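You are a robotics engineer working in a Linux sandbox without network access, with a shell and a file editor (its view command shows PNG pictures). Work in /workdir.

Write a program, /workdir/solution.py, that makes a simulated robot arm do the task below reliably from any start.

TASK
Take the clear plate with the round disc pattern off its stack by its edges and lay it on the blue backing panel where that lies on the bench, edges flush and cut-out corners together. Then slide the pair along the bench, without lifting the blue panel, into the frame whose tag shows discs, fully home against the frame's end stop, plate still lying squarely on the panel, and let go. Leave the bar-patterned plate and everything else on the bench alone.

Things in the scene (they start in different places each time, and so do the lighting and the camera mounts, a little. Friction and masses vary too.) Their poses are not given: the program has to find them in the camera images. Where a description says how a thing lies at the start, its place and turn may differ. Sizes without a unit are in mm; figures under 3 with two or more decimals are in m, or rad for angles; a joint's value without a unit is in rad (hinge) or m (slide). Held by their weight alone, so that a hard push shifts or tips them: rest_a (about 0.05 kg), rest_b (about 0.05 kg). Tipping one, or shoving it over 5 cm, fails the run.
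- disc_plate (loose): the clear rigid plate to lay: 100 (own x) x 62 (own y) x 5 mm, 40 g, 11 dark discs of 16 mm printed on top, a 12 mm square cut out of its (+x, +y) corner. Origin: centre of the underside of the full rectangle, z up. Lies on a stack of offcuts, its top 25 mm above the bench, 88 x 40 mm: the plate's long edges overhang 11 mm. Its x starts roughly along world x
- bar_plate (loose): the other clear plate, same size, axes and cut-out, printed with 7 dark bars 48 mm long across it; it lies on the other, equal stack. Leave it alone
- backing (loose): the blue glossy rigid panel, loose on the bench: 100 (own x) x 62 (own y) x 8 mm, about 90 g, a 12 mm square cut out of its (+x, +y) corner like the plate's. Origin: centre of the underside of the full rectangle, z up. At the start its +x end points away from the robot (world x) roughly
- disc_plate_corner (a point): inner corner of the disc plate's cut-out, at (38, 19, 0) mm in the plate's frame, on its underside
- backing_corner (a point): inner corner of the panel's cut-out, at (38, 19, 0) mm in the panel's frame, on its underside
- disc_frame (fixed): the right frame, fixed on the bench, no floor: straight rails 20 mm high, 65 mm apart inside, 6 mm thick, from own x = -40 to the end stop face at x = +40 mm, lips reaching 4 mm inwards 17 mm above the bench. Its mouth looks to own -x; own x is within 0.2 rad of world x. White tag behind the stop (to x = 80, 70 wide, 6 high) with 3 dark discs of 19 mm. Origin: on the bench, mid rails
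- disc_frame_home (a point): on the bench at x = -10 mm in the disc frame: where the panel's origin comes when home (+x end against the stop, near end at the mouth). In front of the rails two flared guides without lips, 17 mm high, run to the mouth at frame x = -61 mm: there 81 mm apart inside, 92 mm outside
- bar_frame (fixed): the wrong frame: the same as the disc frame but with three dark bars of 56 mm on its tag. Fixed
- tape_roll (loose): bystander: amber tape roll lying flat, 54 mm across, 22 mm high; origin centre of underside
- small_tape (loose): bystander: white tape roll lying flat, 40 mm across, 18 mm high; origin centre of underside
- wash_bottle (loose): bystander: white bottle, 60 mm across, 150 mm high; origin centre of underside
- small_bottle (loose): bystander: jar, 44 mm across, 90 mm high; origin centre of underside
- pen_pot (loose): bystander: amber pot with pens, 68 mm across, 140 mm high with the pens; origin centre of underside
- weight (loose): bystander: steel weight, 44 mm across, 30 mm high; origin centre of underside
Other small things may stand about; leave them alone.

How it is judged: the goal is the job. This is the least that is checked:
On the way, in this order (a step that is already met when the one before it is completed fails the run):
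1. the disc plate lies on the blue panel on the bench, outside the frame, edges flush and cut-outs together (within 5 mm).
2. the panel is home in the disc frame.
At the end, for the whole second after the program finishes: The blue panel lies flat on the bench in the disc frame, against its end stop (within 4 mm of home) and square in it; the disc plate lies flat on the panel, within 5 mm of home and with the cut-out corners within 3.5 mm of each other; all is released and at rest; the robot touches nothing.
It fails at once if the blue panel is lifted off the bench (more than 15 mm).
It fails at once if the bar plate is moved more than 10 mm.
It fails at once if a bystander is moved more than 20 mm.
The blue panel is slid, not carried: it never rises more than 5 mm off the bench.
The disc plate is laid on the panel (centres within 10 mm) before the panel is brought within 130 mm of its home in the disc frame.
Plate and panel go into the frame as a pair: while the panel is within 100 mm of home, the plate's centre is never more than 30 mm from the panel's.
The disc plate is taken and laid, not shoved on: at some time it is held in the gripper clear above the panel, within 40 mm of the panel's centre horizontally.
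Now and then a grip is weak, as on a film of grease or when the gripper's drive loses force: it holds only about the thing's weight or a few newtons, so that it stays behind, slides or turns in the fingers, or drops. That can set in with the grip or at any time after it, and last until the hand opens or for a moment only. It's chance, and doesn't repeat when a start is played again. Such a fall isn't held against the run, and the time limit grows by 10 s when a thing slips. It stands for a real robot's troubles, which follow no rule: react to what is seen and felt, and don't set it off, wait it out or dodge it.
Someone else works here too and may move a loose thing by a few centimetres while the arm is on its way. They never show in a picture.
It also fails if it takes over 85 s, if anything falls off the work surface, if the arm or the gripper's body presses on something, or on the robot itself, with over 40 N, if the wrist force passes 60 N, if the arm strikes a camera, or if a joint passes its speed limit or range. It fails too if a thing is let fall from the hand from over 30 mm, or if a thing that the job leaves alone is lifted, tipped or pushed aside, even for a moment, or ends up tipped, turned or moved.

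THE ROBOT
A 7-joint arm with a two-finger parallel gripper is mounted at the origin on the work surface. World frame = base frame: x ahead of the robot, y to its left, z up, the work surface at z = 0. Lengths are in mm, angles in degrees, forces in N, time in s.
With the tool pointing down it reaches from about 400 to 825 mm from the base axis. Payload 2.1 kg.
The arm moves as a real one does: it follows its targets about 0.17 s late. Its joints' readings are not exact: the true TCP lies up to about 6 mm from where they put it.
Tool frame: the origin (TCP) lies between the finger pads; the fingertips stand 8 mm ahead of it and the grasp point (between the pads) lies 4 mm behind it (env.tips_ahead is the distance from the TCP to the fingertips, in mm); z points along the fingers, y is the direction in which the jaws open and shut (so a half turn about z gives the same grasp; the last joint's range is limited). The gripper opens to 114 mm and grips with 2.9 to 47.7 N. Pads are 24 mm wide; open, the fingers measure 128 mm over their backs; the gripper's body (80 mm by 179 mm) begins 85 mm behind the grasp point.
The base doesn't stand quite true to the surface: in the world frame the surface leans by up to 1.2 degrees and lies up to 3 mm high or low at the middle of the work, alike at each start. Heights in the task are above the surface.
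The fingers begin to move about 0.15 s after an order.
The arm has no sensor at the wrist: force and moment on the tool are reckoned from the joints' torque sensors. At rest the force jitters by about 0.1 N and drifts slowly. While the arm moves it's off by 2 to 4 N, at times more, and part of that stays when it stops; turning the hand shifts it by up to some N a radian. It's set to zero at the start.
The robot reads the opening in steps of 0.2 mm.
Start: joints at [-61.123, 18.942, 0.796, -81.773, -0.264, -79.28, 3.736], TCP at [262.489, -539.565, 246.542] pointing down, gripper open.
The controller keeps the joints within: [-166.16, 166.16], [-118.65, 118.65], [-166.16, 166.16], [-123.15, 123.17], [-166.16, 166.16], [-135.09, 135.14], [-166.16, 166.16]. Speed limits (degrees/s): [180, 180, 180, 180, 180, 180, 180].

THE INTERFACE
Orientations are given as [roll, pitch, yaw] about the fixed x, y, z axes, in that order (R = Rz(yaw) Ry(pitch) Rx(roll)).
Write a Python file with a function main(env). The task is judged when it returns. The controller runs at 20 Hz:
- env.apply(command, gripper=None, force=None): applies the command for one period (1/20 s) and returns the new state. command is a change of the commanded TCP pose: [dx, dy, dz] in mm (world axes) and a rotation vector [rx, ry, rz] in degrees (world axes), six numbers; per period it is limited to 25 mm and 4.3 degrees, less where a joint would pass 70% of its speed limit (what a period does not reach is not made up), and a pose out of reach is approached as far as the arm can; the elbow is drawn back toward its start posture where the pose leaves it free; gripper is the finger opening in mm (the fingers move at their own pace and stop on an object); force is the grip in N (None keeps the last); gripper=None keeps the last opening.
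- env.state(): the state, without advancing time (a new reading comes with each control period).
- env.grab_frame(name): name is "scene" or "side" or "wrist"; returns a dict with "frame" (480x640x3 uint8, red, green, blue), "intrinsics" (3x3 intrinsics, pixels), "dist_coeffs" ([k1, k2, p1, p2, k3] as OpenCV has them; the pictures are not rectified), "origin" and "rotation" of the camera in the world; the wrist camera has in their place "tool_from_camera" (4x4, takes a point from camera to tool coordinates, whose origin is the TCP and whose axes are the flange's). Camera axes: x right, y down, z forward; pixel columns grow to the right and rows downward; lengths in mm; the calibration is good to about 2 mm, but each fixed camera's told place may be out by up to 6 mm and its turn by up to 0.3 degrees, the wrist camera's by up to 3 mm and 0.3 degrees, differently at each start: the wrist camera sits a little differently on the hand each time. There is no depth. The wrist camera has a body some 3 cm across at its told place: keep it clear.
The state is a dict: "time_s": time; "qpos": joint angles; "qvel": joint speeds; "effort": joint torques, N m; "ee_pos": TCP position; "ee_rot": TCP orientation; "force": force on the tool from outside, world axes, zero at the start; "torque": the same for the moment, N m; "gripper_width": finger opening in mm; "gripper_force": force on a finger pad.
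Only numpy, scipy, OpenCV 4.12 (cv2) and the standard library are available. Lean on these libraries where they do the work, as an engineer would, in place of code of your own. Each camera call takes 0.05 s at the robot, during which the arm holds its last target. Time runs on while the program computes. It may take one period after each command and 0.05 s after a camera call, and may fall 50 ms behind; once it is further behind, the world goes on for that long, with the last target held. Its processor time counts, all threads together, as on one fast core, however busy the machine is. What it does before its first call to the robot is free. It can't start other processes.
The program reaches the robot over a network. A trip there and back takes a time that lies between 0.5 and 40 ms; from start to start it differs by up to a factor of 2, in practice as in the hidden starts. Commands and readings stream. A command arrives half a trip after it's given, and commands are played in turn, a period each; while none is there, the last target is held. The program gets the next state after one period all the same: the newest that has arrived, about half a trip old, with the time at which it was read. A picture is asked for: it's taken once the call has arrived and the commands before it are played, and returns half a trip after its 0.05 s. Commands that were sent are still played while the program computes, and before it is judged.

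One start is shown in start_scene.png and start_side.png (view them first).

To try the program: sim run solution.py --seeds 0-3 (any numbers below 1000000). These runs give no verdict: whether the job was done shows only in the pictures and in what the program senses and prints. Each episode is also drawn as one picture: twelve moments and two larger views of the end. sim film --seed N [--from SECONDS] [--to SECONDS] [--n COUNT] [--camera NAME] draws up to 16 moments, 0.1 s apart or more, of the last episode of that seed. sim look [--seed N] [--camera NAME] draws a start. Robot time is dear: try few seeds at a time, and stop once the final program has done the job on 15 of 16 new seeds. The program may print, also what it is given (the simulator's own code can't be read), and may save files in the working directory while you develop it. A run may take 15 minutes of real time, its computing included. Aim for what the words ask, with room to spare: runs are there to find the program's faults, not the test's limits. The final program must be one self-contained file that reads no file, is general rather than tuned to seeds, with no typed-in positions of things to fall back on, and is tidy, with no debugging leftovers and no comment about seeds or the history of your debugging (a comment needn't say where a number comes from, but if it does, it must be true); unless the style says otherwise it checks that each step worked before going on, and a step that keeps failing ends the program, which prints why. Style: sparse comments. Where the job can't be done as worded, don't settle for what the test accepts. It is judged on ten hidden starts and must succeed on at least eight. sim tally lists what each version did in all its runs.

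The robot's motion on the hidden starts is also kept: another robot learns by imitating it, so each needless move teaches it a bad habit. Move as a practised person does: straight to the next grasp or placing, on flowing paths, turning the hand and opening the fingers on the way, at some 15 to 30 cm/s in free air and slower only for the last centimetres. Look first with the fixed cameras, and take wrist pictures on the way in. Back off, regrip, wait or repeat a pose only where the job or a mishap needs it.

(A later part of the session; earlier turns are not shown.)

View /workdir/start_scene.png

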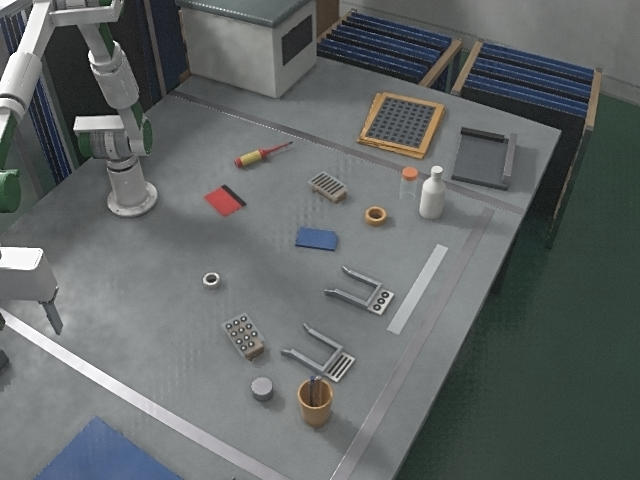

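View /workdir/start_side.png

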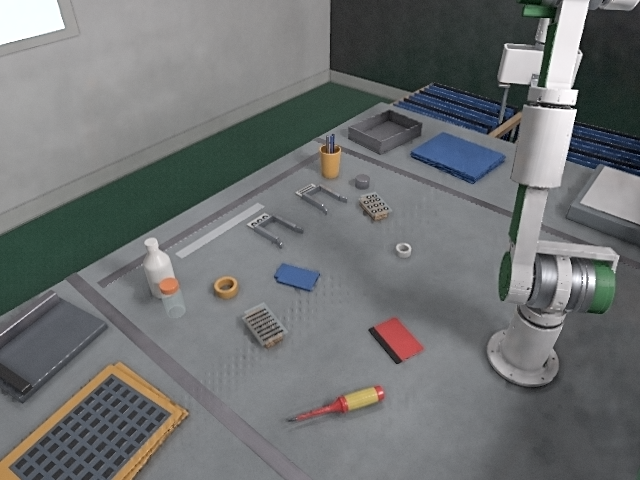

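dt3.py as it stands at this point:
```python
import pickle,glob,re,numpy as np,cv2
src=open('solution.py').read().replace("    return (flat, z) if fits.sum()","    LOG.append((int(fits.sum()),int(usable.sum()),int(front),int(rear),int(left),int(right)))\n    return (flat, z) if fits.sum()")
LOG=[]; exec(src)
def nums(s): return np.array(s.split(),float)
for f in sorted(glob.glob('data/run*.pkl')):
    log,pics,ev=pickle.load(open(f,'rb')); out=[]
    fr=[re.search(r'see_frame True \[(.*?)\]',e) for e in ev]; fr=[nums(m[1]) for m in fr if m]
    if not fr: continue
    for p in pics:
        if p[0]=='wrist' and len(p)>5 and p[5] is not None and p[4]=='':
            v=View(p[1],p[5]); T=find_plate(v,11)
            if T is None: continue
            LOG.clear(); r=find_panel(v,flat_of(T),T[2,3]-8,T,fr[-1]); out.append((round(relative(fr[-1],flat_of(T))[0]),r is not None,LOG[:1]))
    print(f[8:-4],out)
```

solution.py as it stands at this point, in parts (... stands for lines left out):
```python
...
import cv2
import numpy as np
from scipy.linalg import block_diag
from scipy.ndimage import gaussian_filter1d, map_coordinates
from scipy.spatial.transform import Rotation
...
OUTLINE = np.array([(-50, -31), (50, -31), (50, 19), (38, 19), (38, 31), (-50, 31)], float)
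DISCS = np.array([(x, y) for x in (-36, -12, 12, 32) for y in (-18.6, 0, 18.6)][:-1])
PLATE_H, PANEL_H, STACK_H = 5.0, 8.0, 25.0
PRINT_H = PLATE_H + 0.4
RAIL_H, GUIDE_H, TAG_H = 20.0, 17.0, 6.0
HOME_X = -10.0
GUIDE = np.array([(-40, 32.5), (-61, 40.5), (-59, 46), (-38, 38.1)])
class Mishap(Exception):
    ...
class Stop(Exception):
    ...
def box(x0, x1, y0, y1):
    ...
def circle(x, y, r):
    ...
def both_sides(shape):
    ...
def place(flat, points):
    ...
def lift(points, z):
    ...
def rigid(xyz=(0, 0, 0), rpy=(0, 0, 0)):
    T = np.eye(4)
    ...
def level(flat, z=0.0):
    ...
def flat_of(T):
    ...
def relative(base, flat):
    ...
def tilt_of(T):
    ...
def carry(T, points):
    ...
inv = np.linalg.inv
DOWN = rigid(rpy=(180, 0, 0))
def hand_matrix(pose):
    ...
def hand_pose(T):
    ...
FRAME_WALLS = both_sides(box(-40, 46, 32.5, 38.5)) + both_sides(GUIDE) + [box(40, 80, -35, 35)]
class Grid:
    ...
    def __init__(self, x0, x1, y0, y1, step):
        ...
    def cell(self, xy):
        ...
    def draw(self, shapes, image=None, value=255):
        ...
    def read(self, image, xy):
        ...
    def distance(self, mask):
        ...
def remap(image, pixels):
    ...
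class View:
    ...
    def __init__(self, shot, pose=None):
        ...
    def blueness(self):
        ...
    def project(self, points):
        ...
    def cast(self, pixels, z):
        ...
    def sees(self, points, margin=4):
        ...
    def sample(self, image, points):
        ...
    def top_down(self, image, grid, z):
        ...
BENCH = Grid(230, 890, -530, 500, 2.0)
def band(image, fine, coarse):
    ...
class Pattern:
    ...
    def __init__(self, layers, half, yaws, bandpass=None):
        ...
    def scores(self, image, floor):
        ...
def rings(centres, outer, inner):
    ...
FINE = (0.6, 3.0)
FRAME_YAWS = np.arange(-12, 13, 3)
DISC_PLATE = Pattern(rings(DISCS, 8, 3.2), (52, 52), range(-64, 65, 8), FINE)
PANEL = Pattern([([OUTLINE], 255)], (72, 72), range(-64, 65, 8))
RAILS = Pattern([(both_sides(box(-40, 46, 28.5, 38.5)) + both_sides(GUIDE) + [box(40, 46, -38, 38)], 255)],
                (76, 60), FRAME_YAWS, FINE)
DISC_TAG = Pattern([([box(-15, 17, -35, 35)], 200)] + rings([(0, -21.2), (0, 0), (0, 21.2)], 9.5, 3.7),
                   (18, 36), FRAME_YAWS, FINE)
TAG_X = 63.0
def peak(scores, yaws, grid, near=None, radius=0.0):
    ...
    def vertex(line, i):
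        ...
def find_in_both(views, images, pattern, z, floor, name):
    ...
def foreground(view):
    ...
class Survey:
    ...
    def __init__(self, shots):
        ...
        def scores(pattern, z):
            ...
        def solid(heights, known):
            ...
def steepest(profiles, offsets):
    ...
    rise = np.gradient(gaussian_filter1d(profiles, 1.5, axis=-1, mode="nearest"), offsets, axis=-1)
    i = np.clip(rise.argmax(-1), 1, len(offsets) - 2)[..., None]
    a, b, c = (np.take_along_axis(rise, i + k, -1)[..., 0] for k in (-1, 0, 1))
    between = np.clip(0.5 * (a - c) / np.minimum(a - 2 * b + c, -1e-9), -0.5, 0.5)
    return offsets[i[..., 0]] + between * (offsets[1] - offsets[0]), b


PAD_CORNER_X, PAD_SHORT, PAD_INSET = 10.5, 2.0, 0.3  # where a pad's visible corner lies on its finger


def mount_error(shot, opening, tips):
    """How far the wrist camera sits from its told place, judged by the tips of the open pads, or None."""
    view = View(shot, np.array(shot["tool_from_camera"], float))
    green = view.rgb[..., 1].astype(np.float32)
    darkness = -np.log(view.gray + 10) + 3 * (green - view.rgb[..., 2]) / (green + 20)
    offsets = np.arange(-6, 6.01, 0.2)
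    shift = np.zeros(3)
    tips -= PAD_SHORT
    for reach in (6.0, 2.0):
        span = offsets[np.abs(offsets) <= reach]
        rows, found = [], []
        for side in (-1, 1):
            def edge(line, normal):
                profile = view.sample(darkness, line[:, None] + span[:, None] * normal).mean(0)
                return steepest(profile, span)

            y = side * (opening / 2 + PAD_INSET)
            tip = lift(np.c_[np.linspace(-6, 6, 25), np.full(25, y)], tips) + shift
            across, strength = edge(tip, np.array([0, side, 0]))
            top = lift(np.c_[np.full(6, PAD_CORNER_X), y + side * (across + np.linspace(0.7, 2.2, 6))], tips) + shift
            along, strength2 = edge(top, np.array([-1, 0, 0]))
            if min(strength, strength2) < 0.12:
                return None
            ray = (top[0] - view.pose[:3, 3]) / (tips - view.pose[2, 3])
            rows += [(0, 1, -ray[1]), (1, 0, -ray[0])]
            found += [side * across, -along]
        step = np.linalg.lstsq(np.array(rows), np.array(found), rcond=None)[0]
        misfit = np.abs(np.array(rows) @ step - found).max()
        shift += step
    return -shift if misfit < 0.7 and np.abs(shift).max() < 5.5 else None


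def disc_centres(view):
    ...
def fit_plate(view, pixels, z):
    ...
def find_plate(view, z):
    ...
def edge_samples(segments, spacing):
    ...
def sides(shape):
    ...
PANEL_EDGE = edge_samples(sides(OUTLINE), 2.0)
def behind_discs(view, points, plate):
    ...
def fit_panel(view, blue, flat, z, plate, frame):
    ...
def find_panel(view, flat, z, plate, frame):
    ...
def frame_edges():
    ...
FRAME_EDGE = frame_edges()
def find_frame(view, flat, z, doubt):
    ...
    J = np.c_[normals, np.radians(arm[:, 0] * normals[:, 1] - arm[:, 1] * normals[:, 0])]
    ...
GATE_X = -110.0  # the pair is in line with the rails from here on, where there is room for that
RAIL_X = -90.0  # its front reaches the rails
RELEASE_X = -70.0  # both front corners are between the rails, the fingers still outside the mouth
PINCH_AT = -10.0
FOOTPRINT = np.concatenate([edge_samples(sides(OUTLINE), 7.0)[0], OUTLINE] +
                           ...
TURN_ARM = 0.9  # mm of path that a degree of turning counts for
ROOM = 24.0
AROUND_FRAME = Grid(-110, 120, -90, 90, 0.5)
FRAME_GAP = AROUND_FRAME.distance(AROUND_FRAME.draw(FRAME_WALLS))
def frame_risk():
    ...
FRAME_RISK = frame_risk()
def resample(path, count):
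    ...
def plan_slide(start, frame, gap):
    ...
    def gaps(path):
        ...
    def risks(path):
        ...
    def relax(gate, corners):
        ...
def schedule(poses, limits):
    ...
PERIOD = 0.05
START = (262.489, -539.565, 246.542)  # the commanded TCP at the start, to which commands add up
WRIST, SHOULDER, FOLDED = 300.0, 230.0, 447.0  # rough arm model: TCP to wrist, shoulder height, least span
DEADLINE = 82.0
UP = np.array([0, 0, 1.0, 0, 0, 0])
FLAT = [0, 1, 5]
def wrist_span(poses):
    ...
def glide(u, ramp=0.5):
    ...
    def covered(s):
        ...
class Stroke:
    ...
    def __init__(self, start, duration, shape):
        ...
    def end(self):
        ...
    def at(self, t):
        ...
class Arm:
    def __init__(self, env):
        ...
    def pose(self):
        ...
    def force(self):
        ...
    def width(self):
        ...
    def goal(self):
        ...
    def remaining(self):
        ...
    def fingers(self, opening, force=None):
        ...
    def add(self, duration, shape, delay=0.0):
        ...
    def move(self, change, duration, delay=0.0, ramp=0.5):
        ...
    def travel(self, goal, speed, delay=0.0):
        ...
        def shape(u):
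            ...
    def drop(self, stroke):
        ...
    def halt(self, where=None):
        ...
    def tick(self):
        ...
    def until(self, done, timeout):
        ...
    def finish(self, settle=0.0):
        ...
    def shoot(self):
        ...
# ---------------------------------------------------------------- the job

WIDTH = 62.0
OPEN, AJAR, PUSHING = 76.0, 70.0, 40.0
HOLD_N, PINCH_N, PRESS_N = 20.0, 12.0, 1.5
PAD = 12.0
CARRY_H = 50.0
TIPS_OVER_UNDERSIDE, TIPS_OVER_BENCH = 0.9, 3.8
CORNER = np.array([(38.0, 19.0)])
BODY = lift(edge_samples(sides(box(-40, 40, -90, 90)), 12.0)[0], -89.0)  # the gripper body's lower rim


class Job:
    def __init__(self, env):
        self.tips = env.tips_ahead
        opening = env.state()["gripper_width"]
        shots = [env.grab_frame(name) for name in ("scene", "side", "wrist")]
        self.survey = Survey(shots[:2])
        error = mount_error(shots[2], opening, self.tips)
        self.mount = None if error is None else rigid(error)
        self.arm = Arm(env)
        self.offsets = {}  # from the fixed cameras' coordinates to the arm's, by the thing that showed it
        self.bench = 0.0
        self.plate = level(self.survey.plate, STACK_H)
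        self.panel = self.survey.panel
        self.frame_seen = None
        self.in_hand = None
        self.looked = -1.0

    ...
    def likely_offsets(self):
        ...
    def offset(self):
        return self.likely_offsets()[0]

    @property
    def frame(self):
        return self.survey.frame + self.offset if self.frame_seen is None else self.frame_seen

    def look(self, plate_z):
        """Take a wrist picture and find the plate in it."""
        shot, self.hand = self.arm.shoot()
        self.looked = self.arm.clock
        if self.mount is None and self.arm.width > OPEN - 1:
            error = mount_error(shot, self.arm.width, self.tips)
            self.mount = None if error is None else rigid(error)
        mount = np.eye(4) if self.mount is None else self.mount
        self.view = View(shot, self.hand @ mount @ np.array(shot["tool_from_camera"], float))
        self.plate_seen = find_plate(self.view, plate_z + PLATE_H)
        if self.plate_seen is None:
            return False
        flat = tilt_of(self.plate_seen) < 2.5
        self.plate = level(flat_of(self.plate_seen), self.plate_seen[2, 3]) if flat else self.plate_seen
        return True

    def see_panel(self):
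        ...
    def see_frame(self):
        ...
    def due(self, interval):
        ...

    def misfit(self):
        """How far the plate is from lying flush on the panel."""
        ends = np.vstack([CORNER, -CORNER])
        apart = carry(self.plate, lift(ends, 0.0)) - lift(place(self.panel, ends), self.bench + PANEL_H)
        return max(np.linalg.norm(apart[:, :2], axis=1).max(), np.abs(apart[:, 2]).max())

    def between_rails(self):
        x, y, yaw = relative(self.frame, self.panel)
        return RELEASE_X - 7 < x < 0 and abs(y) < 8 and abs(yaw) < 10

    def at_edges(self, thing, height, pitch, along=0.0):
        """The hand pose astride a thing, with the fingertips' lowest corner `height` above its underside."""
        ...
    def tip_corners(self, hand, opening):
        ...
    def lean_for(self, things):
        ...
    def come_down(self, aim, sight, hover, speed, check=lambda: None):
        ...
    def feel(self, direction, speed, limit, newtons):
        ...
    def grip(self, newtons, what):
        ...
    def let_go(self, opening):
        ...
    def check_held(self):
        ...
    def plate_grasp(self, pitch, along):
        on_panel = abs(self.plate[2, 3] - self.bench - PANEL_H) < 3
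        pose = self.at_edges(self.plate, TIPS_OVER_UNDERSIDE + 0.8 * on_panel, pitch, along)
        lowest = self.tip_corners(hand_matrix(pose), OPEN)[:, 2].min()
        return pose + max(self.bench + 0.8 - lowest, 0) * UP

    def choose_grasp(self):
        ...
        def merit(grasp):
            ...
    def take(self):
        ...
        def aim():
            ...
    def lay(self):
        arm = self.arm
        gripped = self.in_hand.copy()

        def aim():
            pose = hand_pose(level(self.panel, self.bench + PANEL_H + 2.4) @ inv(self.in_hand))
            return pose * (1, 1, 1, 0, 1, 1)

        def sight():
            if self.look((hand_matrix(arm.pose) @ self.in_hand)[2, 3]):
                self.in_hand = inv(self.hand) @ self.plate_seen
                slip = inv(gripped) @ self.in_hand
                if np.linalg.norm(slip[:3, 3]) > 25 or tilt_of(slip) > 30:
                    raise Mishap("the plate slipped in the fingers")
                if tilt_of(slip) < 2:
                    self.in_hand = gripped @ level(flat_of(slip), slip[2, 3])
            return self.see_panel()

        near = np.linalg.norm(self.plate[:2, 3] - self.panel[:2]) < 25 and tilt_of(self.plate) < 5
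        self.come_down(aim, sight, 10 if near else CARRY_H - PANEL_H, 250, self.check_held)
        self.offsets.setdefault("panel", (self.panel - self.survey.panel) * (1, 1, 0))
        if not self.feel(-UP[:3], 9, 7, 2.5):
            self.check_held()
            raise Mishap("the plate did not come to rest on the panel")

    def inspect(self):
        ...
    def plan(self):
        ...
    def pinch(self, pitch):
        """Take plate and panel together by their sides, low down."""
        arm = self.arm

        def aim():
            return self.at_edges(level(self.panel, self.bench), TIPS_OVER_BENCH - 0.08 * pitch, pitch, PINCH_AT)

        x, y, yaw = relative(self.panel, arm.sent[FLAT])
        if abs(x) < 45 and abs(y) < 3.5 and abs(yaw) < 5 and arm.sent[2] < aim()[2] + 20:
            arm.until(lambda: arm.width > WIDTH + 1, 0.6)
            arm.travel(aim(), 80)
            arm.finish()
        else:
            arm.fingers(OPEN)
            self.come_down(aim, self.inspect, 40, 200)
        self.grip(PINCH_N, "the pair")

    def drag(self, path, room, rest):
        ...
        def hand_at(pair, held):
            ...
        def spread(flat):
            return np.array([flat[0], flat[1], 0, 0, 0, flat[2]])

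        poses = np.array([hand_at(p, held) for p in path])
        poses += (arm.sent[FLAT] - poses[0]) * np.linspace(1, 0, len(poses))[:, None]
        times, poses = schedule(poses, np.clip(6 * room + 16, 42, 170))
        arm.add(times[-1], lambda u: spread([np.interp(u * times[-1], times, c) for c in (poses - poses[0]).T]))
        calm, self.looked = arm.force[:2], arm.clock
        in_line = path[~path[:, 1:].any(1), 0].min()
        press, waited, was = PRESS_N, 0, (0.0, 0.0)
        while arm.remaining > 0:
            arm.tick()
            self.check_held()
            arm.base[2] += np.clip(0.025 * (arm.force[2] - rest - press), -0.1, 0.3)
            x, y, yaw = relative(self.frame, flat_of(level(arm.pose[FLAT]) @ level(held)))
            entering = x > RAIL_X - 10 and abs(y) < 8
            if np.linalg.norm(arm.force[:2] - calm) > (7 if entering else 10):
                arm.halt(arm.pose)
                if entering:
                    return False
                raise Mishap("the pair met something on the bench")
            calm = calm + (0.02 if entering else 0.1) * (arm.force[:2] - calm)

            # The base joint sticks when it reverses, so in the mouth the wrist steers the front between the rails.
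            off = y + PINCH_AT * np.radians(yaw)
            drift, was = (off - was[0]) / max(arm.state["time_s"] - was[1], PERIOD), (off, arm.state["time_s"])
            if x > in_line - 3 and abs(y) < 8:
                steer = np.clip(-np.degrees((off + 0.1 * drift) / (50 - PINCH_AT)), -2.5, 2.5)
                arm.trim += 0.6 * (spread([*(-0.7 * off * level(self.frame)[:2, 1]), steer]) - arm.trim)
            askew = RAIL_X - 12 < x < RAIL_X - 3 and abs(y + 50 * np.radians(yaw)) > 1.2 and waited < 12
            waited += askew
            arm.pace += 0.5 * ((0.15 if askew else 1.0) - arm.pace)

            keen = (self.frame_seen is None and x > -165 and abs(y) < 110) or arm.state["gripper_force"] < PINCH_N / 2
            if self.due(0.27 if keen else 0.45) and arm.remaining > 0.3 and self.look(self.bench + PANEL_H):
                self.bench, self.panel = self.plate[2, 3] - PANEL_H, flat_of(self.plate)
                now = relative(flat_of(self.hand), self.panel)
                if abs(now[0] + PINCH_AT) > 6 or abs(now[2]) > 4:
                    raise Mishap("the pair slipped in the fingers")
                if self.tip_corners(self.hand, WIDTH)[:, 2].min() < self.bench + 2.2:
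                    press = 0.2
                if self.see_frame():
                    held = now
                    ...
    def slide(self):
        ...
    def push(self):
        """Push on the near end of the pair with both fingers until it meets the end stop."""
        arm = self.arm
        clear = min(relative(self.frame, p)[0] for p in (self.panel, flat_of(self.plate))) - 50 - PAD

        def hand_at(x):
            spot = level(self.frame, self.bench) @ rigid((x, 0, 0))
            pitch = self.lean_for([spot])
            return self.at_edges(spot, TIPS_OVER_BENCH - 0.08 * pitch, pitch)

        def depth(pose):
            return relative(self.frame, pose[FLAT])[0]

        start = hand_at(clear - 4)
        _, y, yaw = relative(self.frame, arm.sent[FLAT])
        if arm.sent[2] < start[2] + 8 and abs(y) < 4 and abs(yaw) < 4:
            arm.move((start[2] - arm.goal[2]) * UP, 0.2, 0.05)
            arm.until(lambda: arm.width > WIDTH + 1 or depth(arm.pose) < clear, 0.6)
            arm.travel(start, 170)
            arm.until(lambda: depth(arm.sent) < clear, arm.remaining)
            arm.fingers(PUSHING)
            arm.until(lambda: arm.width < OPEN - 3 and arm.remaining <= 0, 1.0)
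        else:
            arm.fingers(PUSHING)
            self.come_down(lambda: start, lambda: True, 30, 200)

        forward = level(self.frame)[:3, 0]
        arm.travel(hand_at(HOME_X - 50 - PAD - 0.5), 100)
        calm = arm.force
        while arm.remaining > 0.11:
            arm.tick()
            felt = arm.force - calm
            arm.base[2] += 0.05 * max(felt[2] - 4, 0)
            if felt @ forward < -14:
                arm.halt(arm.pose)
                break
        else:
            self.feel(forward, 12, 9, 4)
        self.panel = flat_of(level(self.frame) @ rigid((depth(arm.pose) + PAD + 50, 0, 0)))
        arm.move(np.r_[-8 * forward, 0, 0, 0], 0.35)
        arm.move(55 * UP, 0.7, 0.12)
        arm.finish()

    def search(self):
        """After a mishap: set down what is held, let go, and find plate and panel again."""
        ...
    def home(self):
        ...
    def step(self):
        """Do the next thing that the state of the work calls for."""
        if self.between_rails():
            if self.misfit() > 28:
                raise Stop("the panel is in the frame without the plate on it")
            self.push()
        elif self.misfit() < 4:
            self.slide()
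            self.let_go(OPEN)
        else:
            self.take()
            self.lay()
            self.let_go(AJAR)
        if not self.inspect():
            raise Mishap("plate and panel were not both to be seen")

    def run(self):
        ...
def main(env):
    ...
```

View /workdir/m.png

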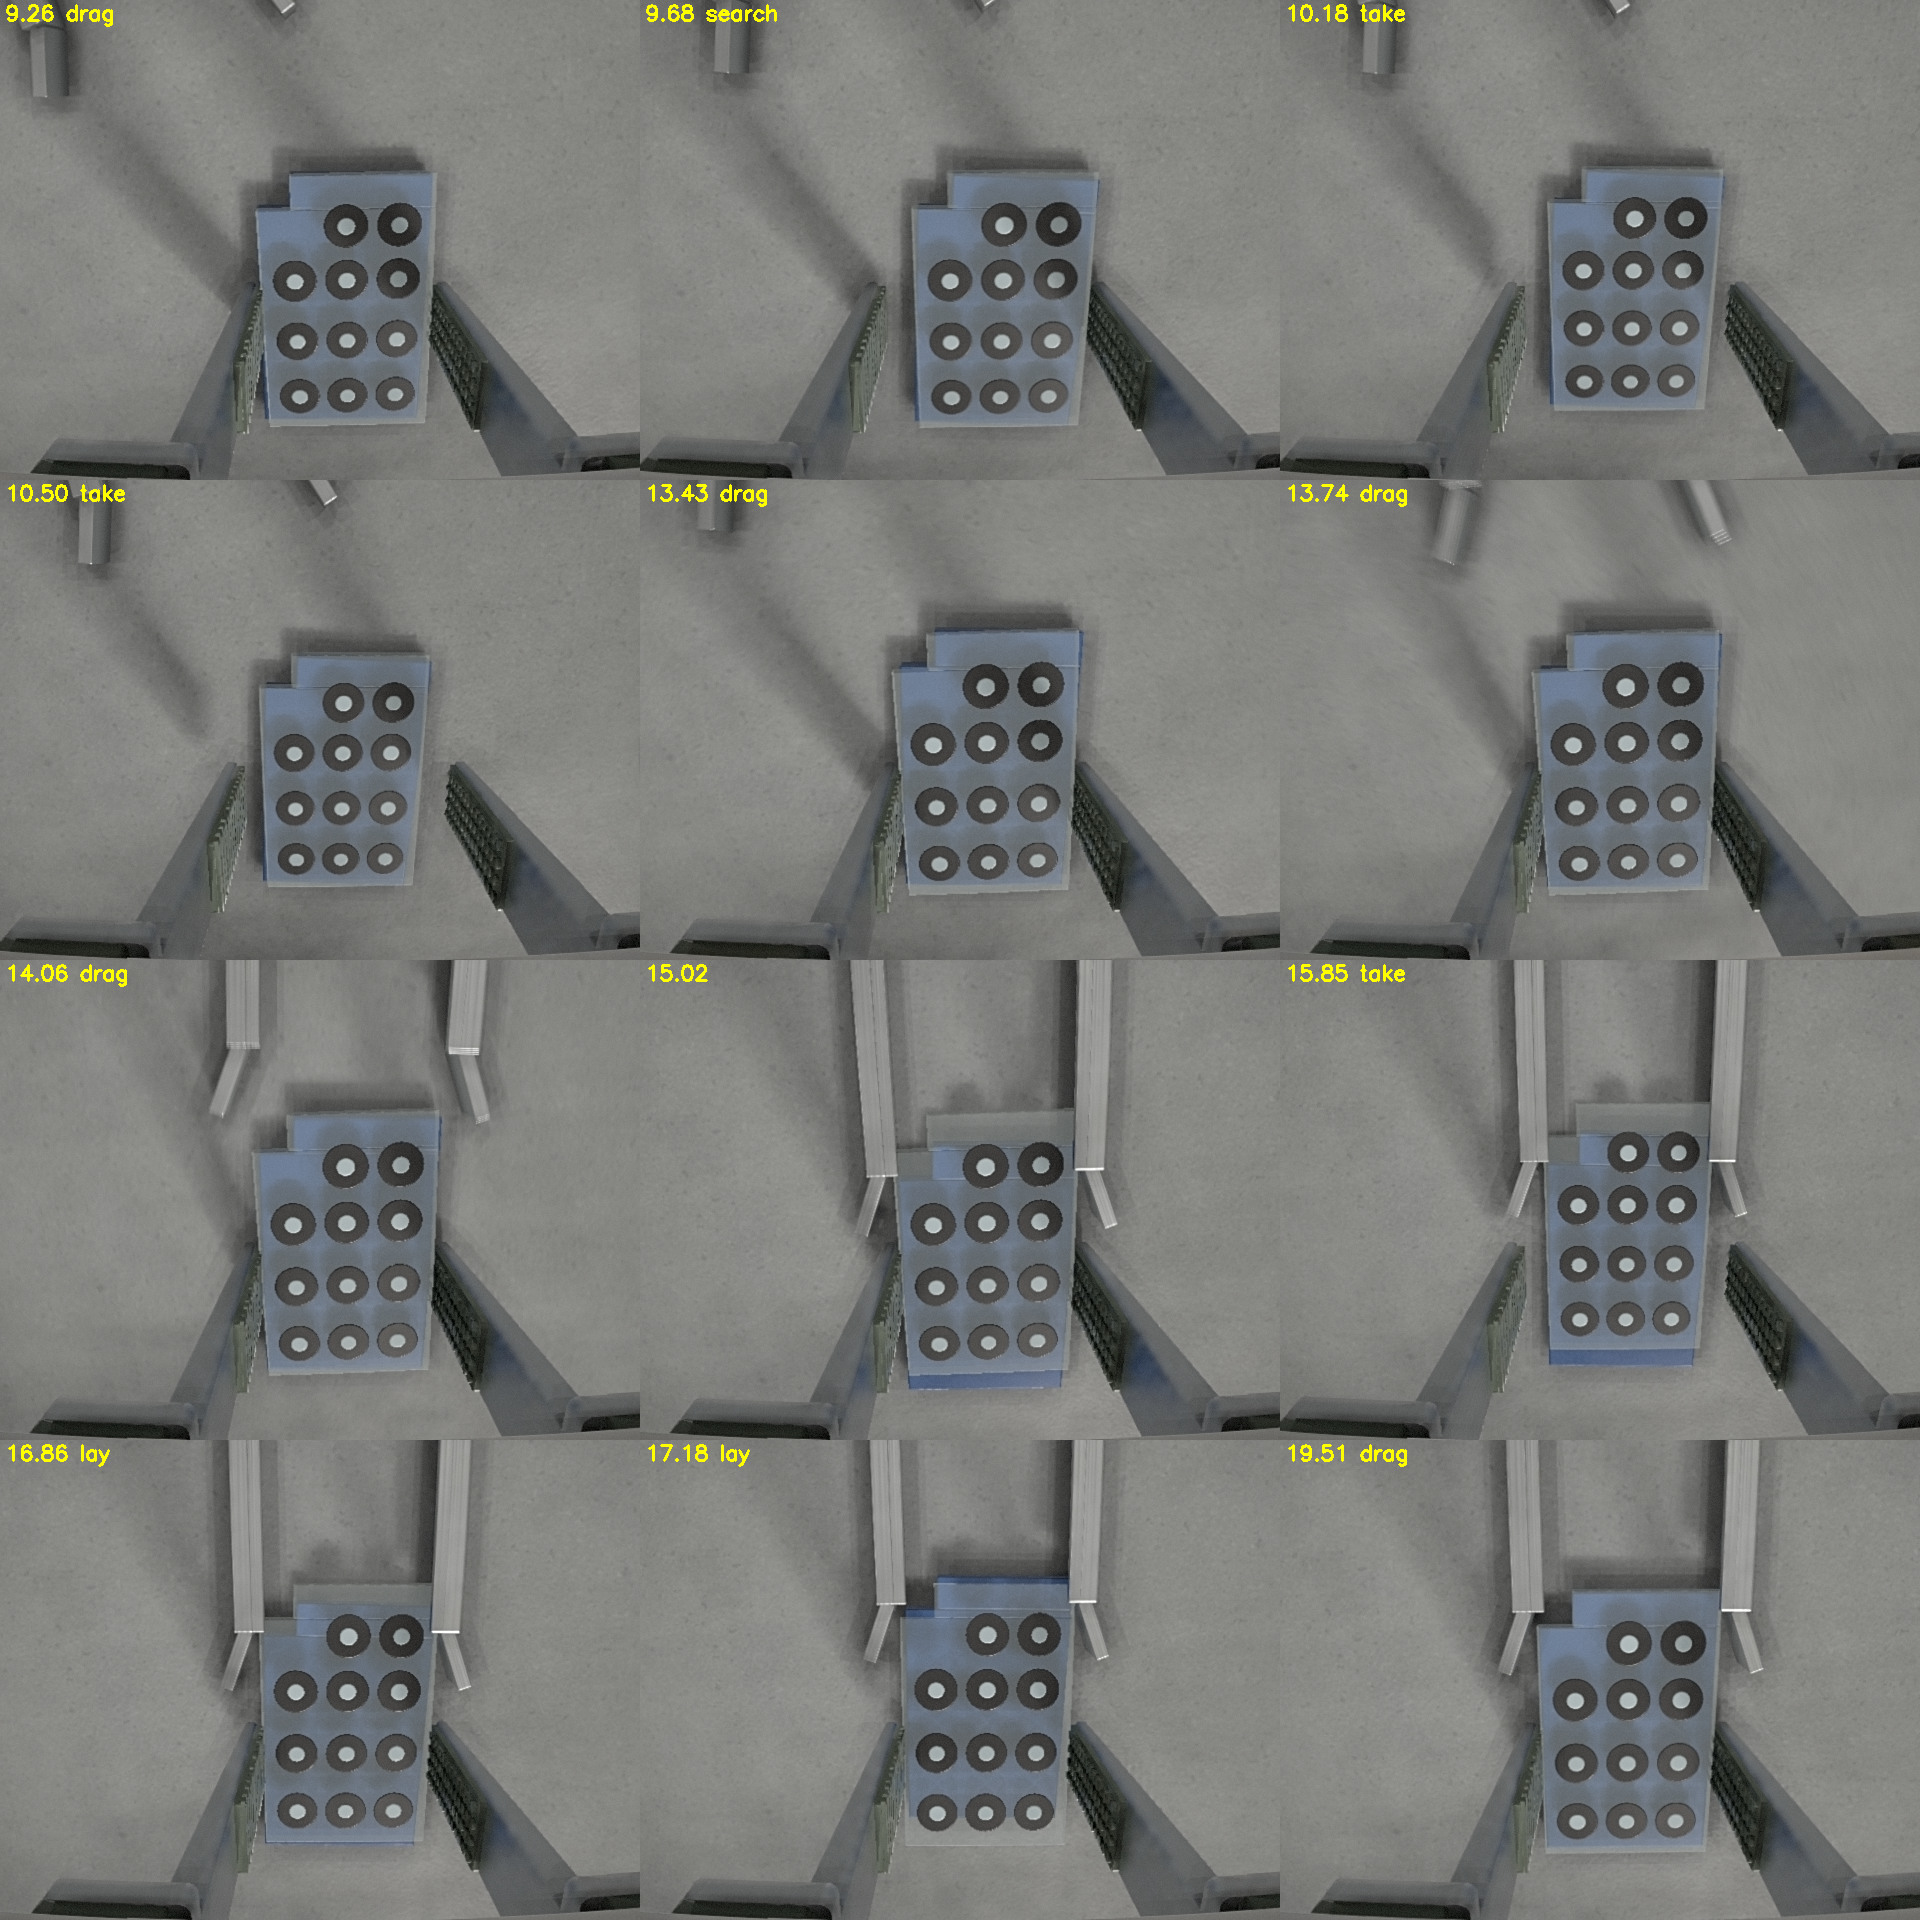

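```bash
cd /workdir && cp data/keep112.pk data/run112.pkl && cp solution.py old/sol_v18.py && python3 - <<'E'
import pickle,glob,re,numpy as np
for f in sorted(glob.glob('data/run*.pkl')):
    log,pics,ev=pickle.load(open(f,'rb'))
    i=[k for k,e in enumerate(ev) if '== feel' in e]
    if not i: continue
    z=[float(re.search(r' z (\S+)',e)[1]) for e in ev[:i[0]] if 'see_panel True' in e]
    L=[e for e in ev[i[0]:] if 'look True' in e]
    t=float(re.search(r'\[(.*?)\]',L[0])[1].split()[2])-8
    m=[re.search(r'misfit (\S+)',e)[1] for e in ev[i[0]:] if 'see_panel True' in e][:1]
    P=[e for e in ev[i[0]:] if 'see_panel True' in e][0]
    dy=float(re.search(r'\[(.*?)\]',L[0])[1].split()[5])-float(re.search(r'\[(.*?)\]',P)[1].split()[2])
    print(f[8:-4],np.round(np.array(z)-t,1),m,round(dy,1))
E
```

```text
0 [-2.9 -1.1 -0.2] ['2.7'] -0.2
1 [-0.5 -0.9 -0.3] ['0.4'] -0.2
10 [-1.1 -2.  -0.2  0. ] ['0.3'] -0.1
102 [-0.6 -0.7  0.5  1.7] ['1.9'] -0.2
104 [-1.1 -0.2 -0.2] ['0.4'] 0.0
11 [-1.  -0.1  0.1 -1.1 -1.1] ['0.4'] -0.1
112 [-0.2 -0.9 -0.8] ['0.4'] -0.1
12 [-2.2 -1.4 -1.6] ['1.9'] -0.2
13 [-1.4  0.5 -1.8  0.3] ['2.1'] -0.4
14 [-0.2  0.9 -1.1] ['1.1'] -0.1
15 [-2.  -1.7 -3. ] ['1.5'] -0.3
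18 [-1.9 -0.3 -0.5  0.3] ['0.3'] -0.1
19 [-4.1 -1.7 -1. ] ['0.6'] -0.1
2 [-0.3  0.7 -1.4] ['0.9'] -0.3
25 [-1.  -2.  -0.8] ['0.5'] -0.1
28 [-2.3  1.   1.1] ['0.8'] -0.2
3 [-1.6 -2.2 -0.4] ['1.3'] 0.0
35 [ 0.4 -0.1 -0.2] ['0.7'] 0.0
4 [-0.5 -2.2 -1.5 -1.3 -0.7 -1. ] ['0.4'] -0.1
41 [ 1.1 -0.1  0. ] ['0.8'] -0.3
5 [-1.3  1.4 -0.3 -0.2] ['0.4'] 0.1
7 [-1.9  0.3 -1.4  1.1] ['1.2'] 0.1
8 [-3.6 -0.4  0.5 -1.4  0.2] ['0.3'] -0.2
9 [-0.3 -1.6 -0.8  0.9 -1.1 -0.7] ['1.3'] -0.3
```

```bash
cd /workdir && python3 - <<'E'
s=open('solution.py').read()
def rep(a,b):
    global s
    assert s.count(a)==1,a
    s=s.replace(a,b)
rep("PAD_CORNER_X, PAD_SHORT, PAD_INSET = 10.5, 2.0, 0.3  #","PAD_CORNER_X, PAD_SHORT = 10.7, 2.0  #")
a=s.index("    green = view.rgb[..., 1].astype(np.float32)\n"); b=s.index("            tip = lift(np.c_[np.linspace(-6, 6, 25)")
s=s[:a]+'''
    def edge(line, normal):
        """Where the background gives way to the pad, which is greener and mostly darker, but may glint."""
        patch = np.log(view.sample(view.rgb, line[:, None] + span[:, None] * normal) + 10.0)
        red, green, blue = (patch - patch[:, :4].mean(1, keepdims=True)).T
        unlike = np.maximum(-green, green / 2) + 5 * (2 * green - red - blue)
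        return steepest(np.tanh(unlike).mean(1), span)

    shift = np.zeros(3)
    tips -= PAD_SHORT
    for reach in (6.0, 2.4):
        span = np.arange(-reach, reach + 0.01, 0.2)
        rows, found = [], []
        for side in (-1, 1):
            y = side * (opening / 2 + 0.1)
'''+s[b:]
rep("if min(strength, strength2) < 0.12:","if min(strength, strength2) < 0.1:")
rep('''        error = mount_error(shots[2], opening, self.tips)
        self.mount = None if error is None else rigid(error)
''','''        self.mount, self.mount_errors = np.eye(4), []
        self.calibrate(shots[2], opening)
''')
rep('''    def look(self, plate_z):''','''    def calibrate(self, shot, opening):
        error = mount_error(shot, opening, self.tips)
        if error is not None:
            self.mount_errors.append(error)
            self.mount = rigid(np.median(self.mount_errors, 0))

    def look(self, plate_z):''')
rep('''        if self.mount is None and self.arm.width > OPEN - 1:
            error = mount_error(shot, self.arm.width, self.tips)
            self.mount = None if error is None else rigid(error)
        mount = np.eye(4) if self.mount is None else self.mount
        self.view = View(shot, self.hand @ mount @ np.array''','''        if abs(self.arm.width - OPEN) < 0.5:
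            self.calibrate(shot, self.arm.width)
        self.view = View(shot, self.hand @ self.mount @ np.array''')
# heights
rep("TIPS_OVER_UNDERSIDE, TIPS_OVER_BENCH = 0.9, 3.8","TIPS_OVER_UNDERSIDE, TIPS_OVER_BENCH = 1.5, 3.9")
rep("TIPS_OVER_UNDERSIDE + 0.8 * on_panel, pitch, along)","TIPS_OVER_UNDERSIDE + 0.4 * on_panel - 0.035 * abs(pitch), pitch, along)")
rep("self.bench + PANEL_H + 2.4)","self.bench + PANEL_H + 3.1)")
rep('''        near = np.linalg.norm(self.plate[:2, 3] - self.panel[:2]) < 25 and tilt_of(self.plate) < 5
        self.come_down(aim, sight, 10 if near else CARRY_H - PANEL_H, 250, self.check_held)''',
'''        on_panel = np.linalg.norm(self.plate[:2, 3] - self.panel[:2]) < 25 and tilt_of(self.plate) < 5
        self.come_down(aim, sight, 0 if on_panel else CARRY_H - PANEL_H, 250, self.check_held)''')
rep("self.feel(-UP[:3], 9, 7, 2.5)","self.feel(-UP[:3], 10, 8, 2.5)")
# flush test
rep('''    def between_rails(self):''','''    def flush(self):
        return self.misfit() < 4 and abs(flat_of(self.plate)[2] - self.panel[2]) < 1.5

    def between_rails(self):''')
rep("        elif self.misfit() < 4:\n            self.slide()","        elif self.flush():\n            self.slide()")
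# pinch
rep('''        """Take plate and panel together by their sides, low down."""''','''        """Take plate and panel together by their sides, low down and square to the plate."""''')
rep('''            return self.at_edges(level(self.panel, self.bench), TIPS_OVER_BENCH - 0.08 * pitch, pitch, PINCH_AT)
''','''            pair = level(np.r_[self.panel[:2], flat_of(self.plate)[2]], self.bench)
            return self.at_edges(pair, TIPS_OVER_BENCH - 0.08 * pitch, pitch, PINCH_AT)
''')
rep('''            arm.travel(aim(), 80)
            arm.finish()
''','''            arm.travel(aim(), 80)
            calm = arm.force[2]
            if arm.until(lambda: arm.force[2] - calm > 5, arm.remaining):
                arm.halt(arm.pose + 4 * UP)
                raise Mishap("a finger came down on the panel's edge")
''')
# drag: watch the panel
rep('''                    raise Mishap("the pair slipped in the fingers")
''','''                    raise Mishap("the pair slipped in the fingers")
                if self.see_panel() and np.linalg.norm(self.panel[:2] - self.plate[:2, 3]) > 6:
                    raise Mishap("the panel stays behind the plate")
                self.bench = self.plate[2, 3] - PANEL_H
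''')
# push
rep("arm.travel(hand_at(HOME_X - 50 - PAD - 0.5), 100)\n        calm = arm.force\n        while arm.remaining > 0.11:",
    "arm.travel(hand_at(HOME_X - 50 - PAD - 0.5), 80)\n        calm, blocked = arm.force, False\n        while arm.remaining > 0.11 and not blocked:")
rep('''            if felt @ forward < -14:
                arm.halt(arm.pose)
                break
        else:
''','''            blocked = felt @ forward < -8
        if blocked:
            arm.halt(arm.pose)
        else:
''')
rep('''        arm.move(55 * UP, 0.7, 0.12)
        arm.finish()
''','''        arm.move(55 * UP, 0.7, 0.12)
        arm.finish()
        if blocked:
            raise Mishap("the push was blocked short of home")
''')
open('solution.py','w').write(s)
E
awk 'length>120' solution.py; python3 - <<'E'
import os; os.chdir('/workdir')
import pickle,glob,re,time,numpy as np
from solution import *
np.set_printoptions(precision=1,suppress=True,linewidth=200)
def nums(s): return np.array(s.split(),float)
worst=0;T=[];miss=0
for f in sorted(glob.glob('data/run*.pkl')):
    log,pics,ev=pickle.load(open(f,'rb'))
    R=[mount_error(p[1],p[2]['gripper_width'],8.) for p in pics if p[0]=='wrist' and p[2]['gripper_width']>75.4][:4]
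    fr=[re.search(r'see_frame True \[(.*?)\]',e) for e in ev]; fr=[nums(m[1]) for m in fr if m]
    d=[]
    for p in pics:
        if p[0]=='wrist' and p[4]=='drag' and p[5] is not None and fr:
            v=View(p[1],p[5]); P=find_plate(v,11); t=time.process_time(); r=find_panel(v,flat_of(P),P[2,3]-8,P,fr[-1]); T.append(time.process_time()-t)
            d.append(np.nan if r is None else np.linalg.norm(r[0][:2]-P[:2,3]))
    print(f[8:-4],np.median([r for r in R if r is not None],0),np.array(d))
print(np.mean(T),np.max(T))
E
```

```text
0 [ 0.8 -0.5  0.5] []
1 [ 0.5  2.4 -0. ] []
10 [ 1.   2.2 -1.9] [0.  0.  0.1 0.1 0.  0. ]
102 [-2.   0.6 -2.7] [0.2 0.2]
104 [0.6 0.9 0.6] [0.2 0.3 0.4 0.4]
11 [ 1.8 -0.9 -1.4] [0.2 0.1 0.2 0.1]
112 [-1.2 -1.4  0.1] [0.3 0.3 0.2 0.3]
12 [-1.7  0.6  1.6] [1.1 0.9 0.9 0.9 0.8 0.8]
13 [-0.9 -1.4  1.4] [1.6 1.8 1.8 1.8]
14 [ 0.4 -0.4  0.5] [0.4 0.4 0.4 0.4]
15 [-1.   3.   1.8] [1.3 1.4 1.4 1.3 1.2]
18 [ 0.9 -0.2  1.8] [0.2 0.4 0.4 0.3 0.4 0.3]
19 [-0.3  1.9 -0.2] []
2 [ 1.4 -0.3 -0.6] []
25 [0.5 2.2 0.1] [0.3 0.2 0.3 0.3 0.3]
28 [-2.3  1.5 -1.5] [0.4 0.4 0.3]
3 [-0.9  0.3  1. ] []
35 [ 0.9 -0.3 -2. ] [1.  1.1 1.2 1.2 1.1]
4 [-1.4  0.2 -2.4] [0.3 0.3 0.4 0.3 0.3]
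41 [-2.1  0.2  1.9] []
5 [-2.8 -0.5 -1.5] [0.2 0.2 0.2 0.3]
7 [-0.6  1.   0.5] [1.5 1.3 1.1 1.2 1.1]
8 [0.1 1.1 0.4] [0.4 0.4 0.5]
9 [-0.6 -0.9  0.3] [0.3 0.4 0.3]
0.016381252923076958 0.020405393000000105
```

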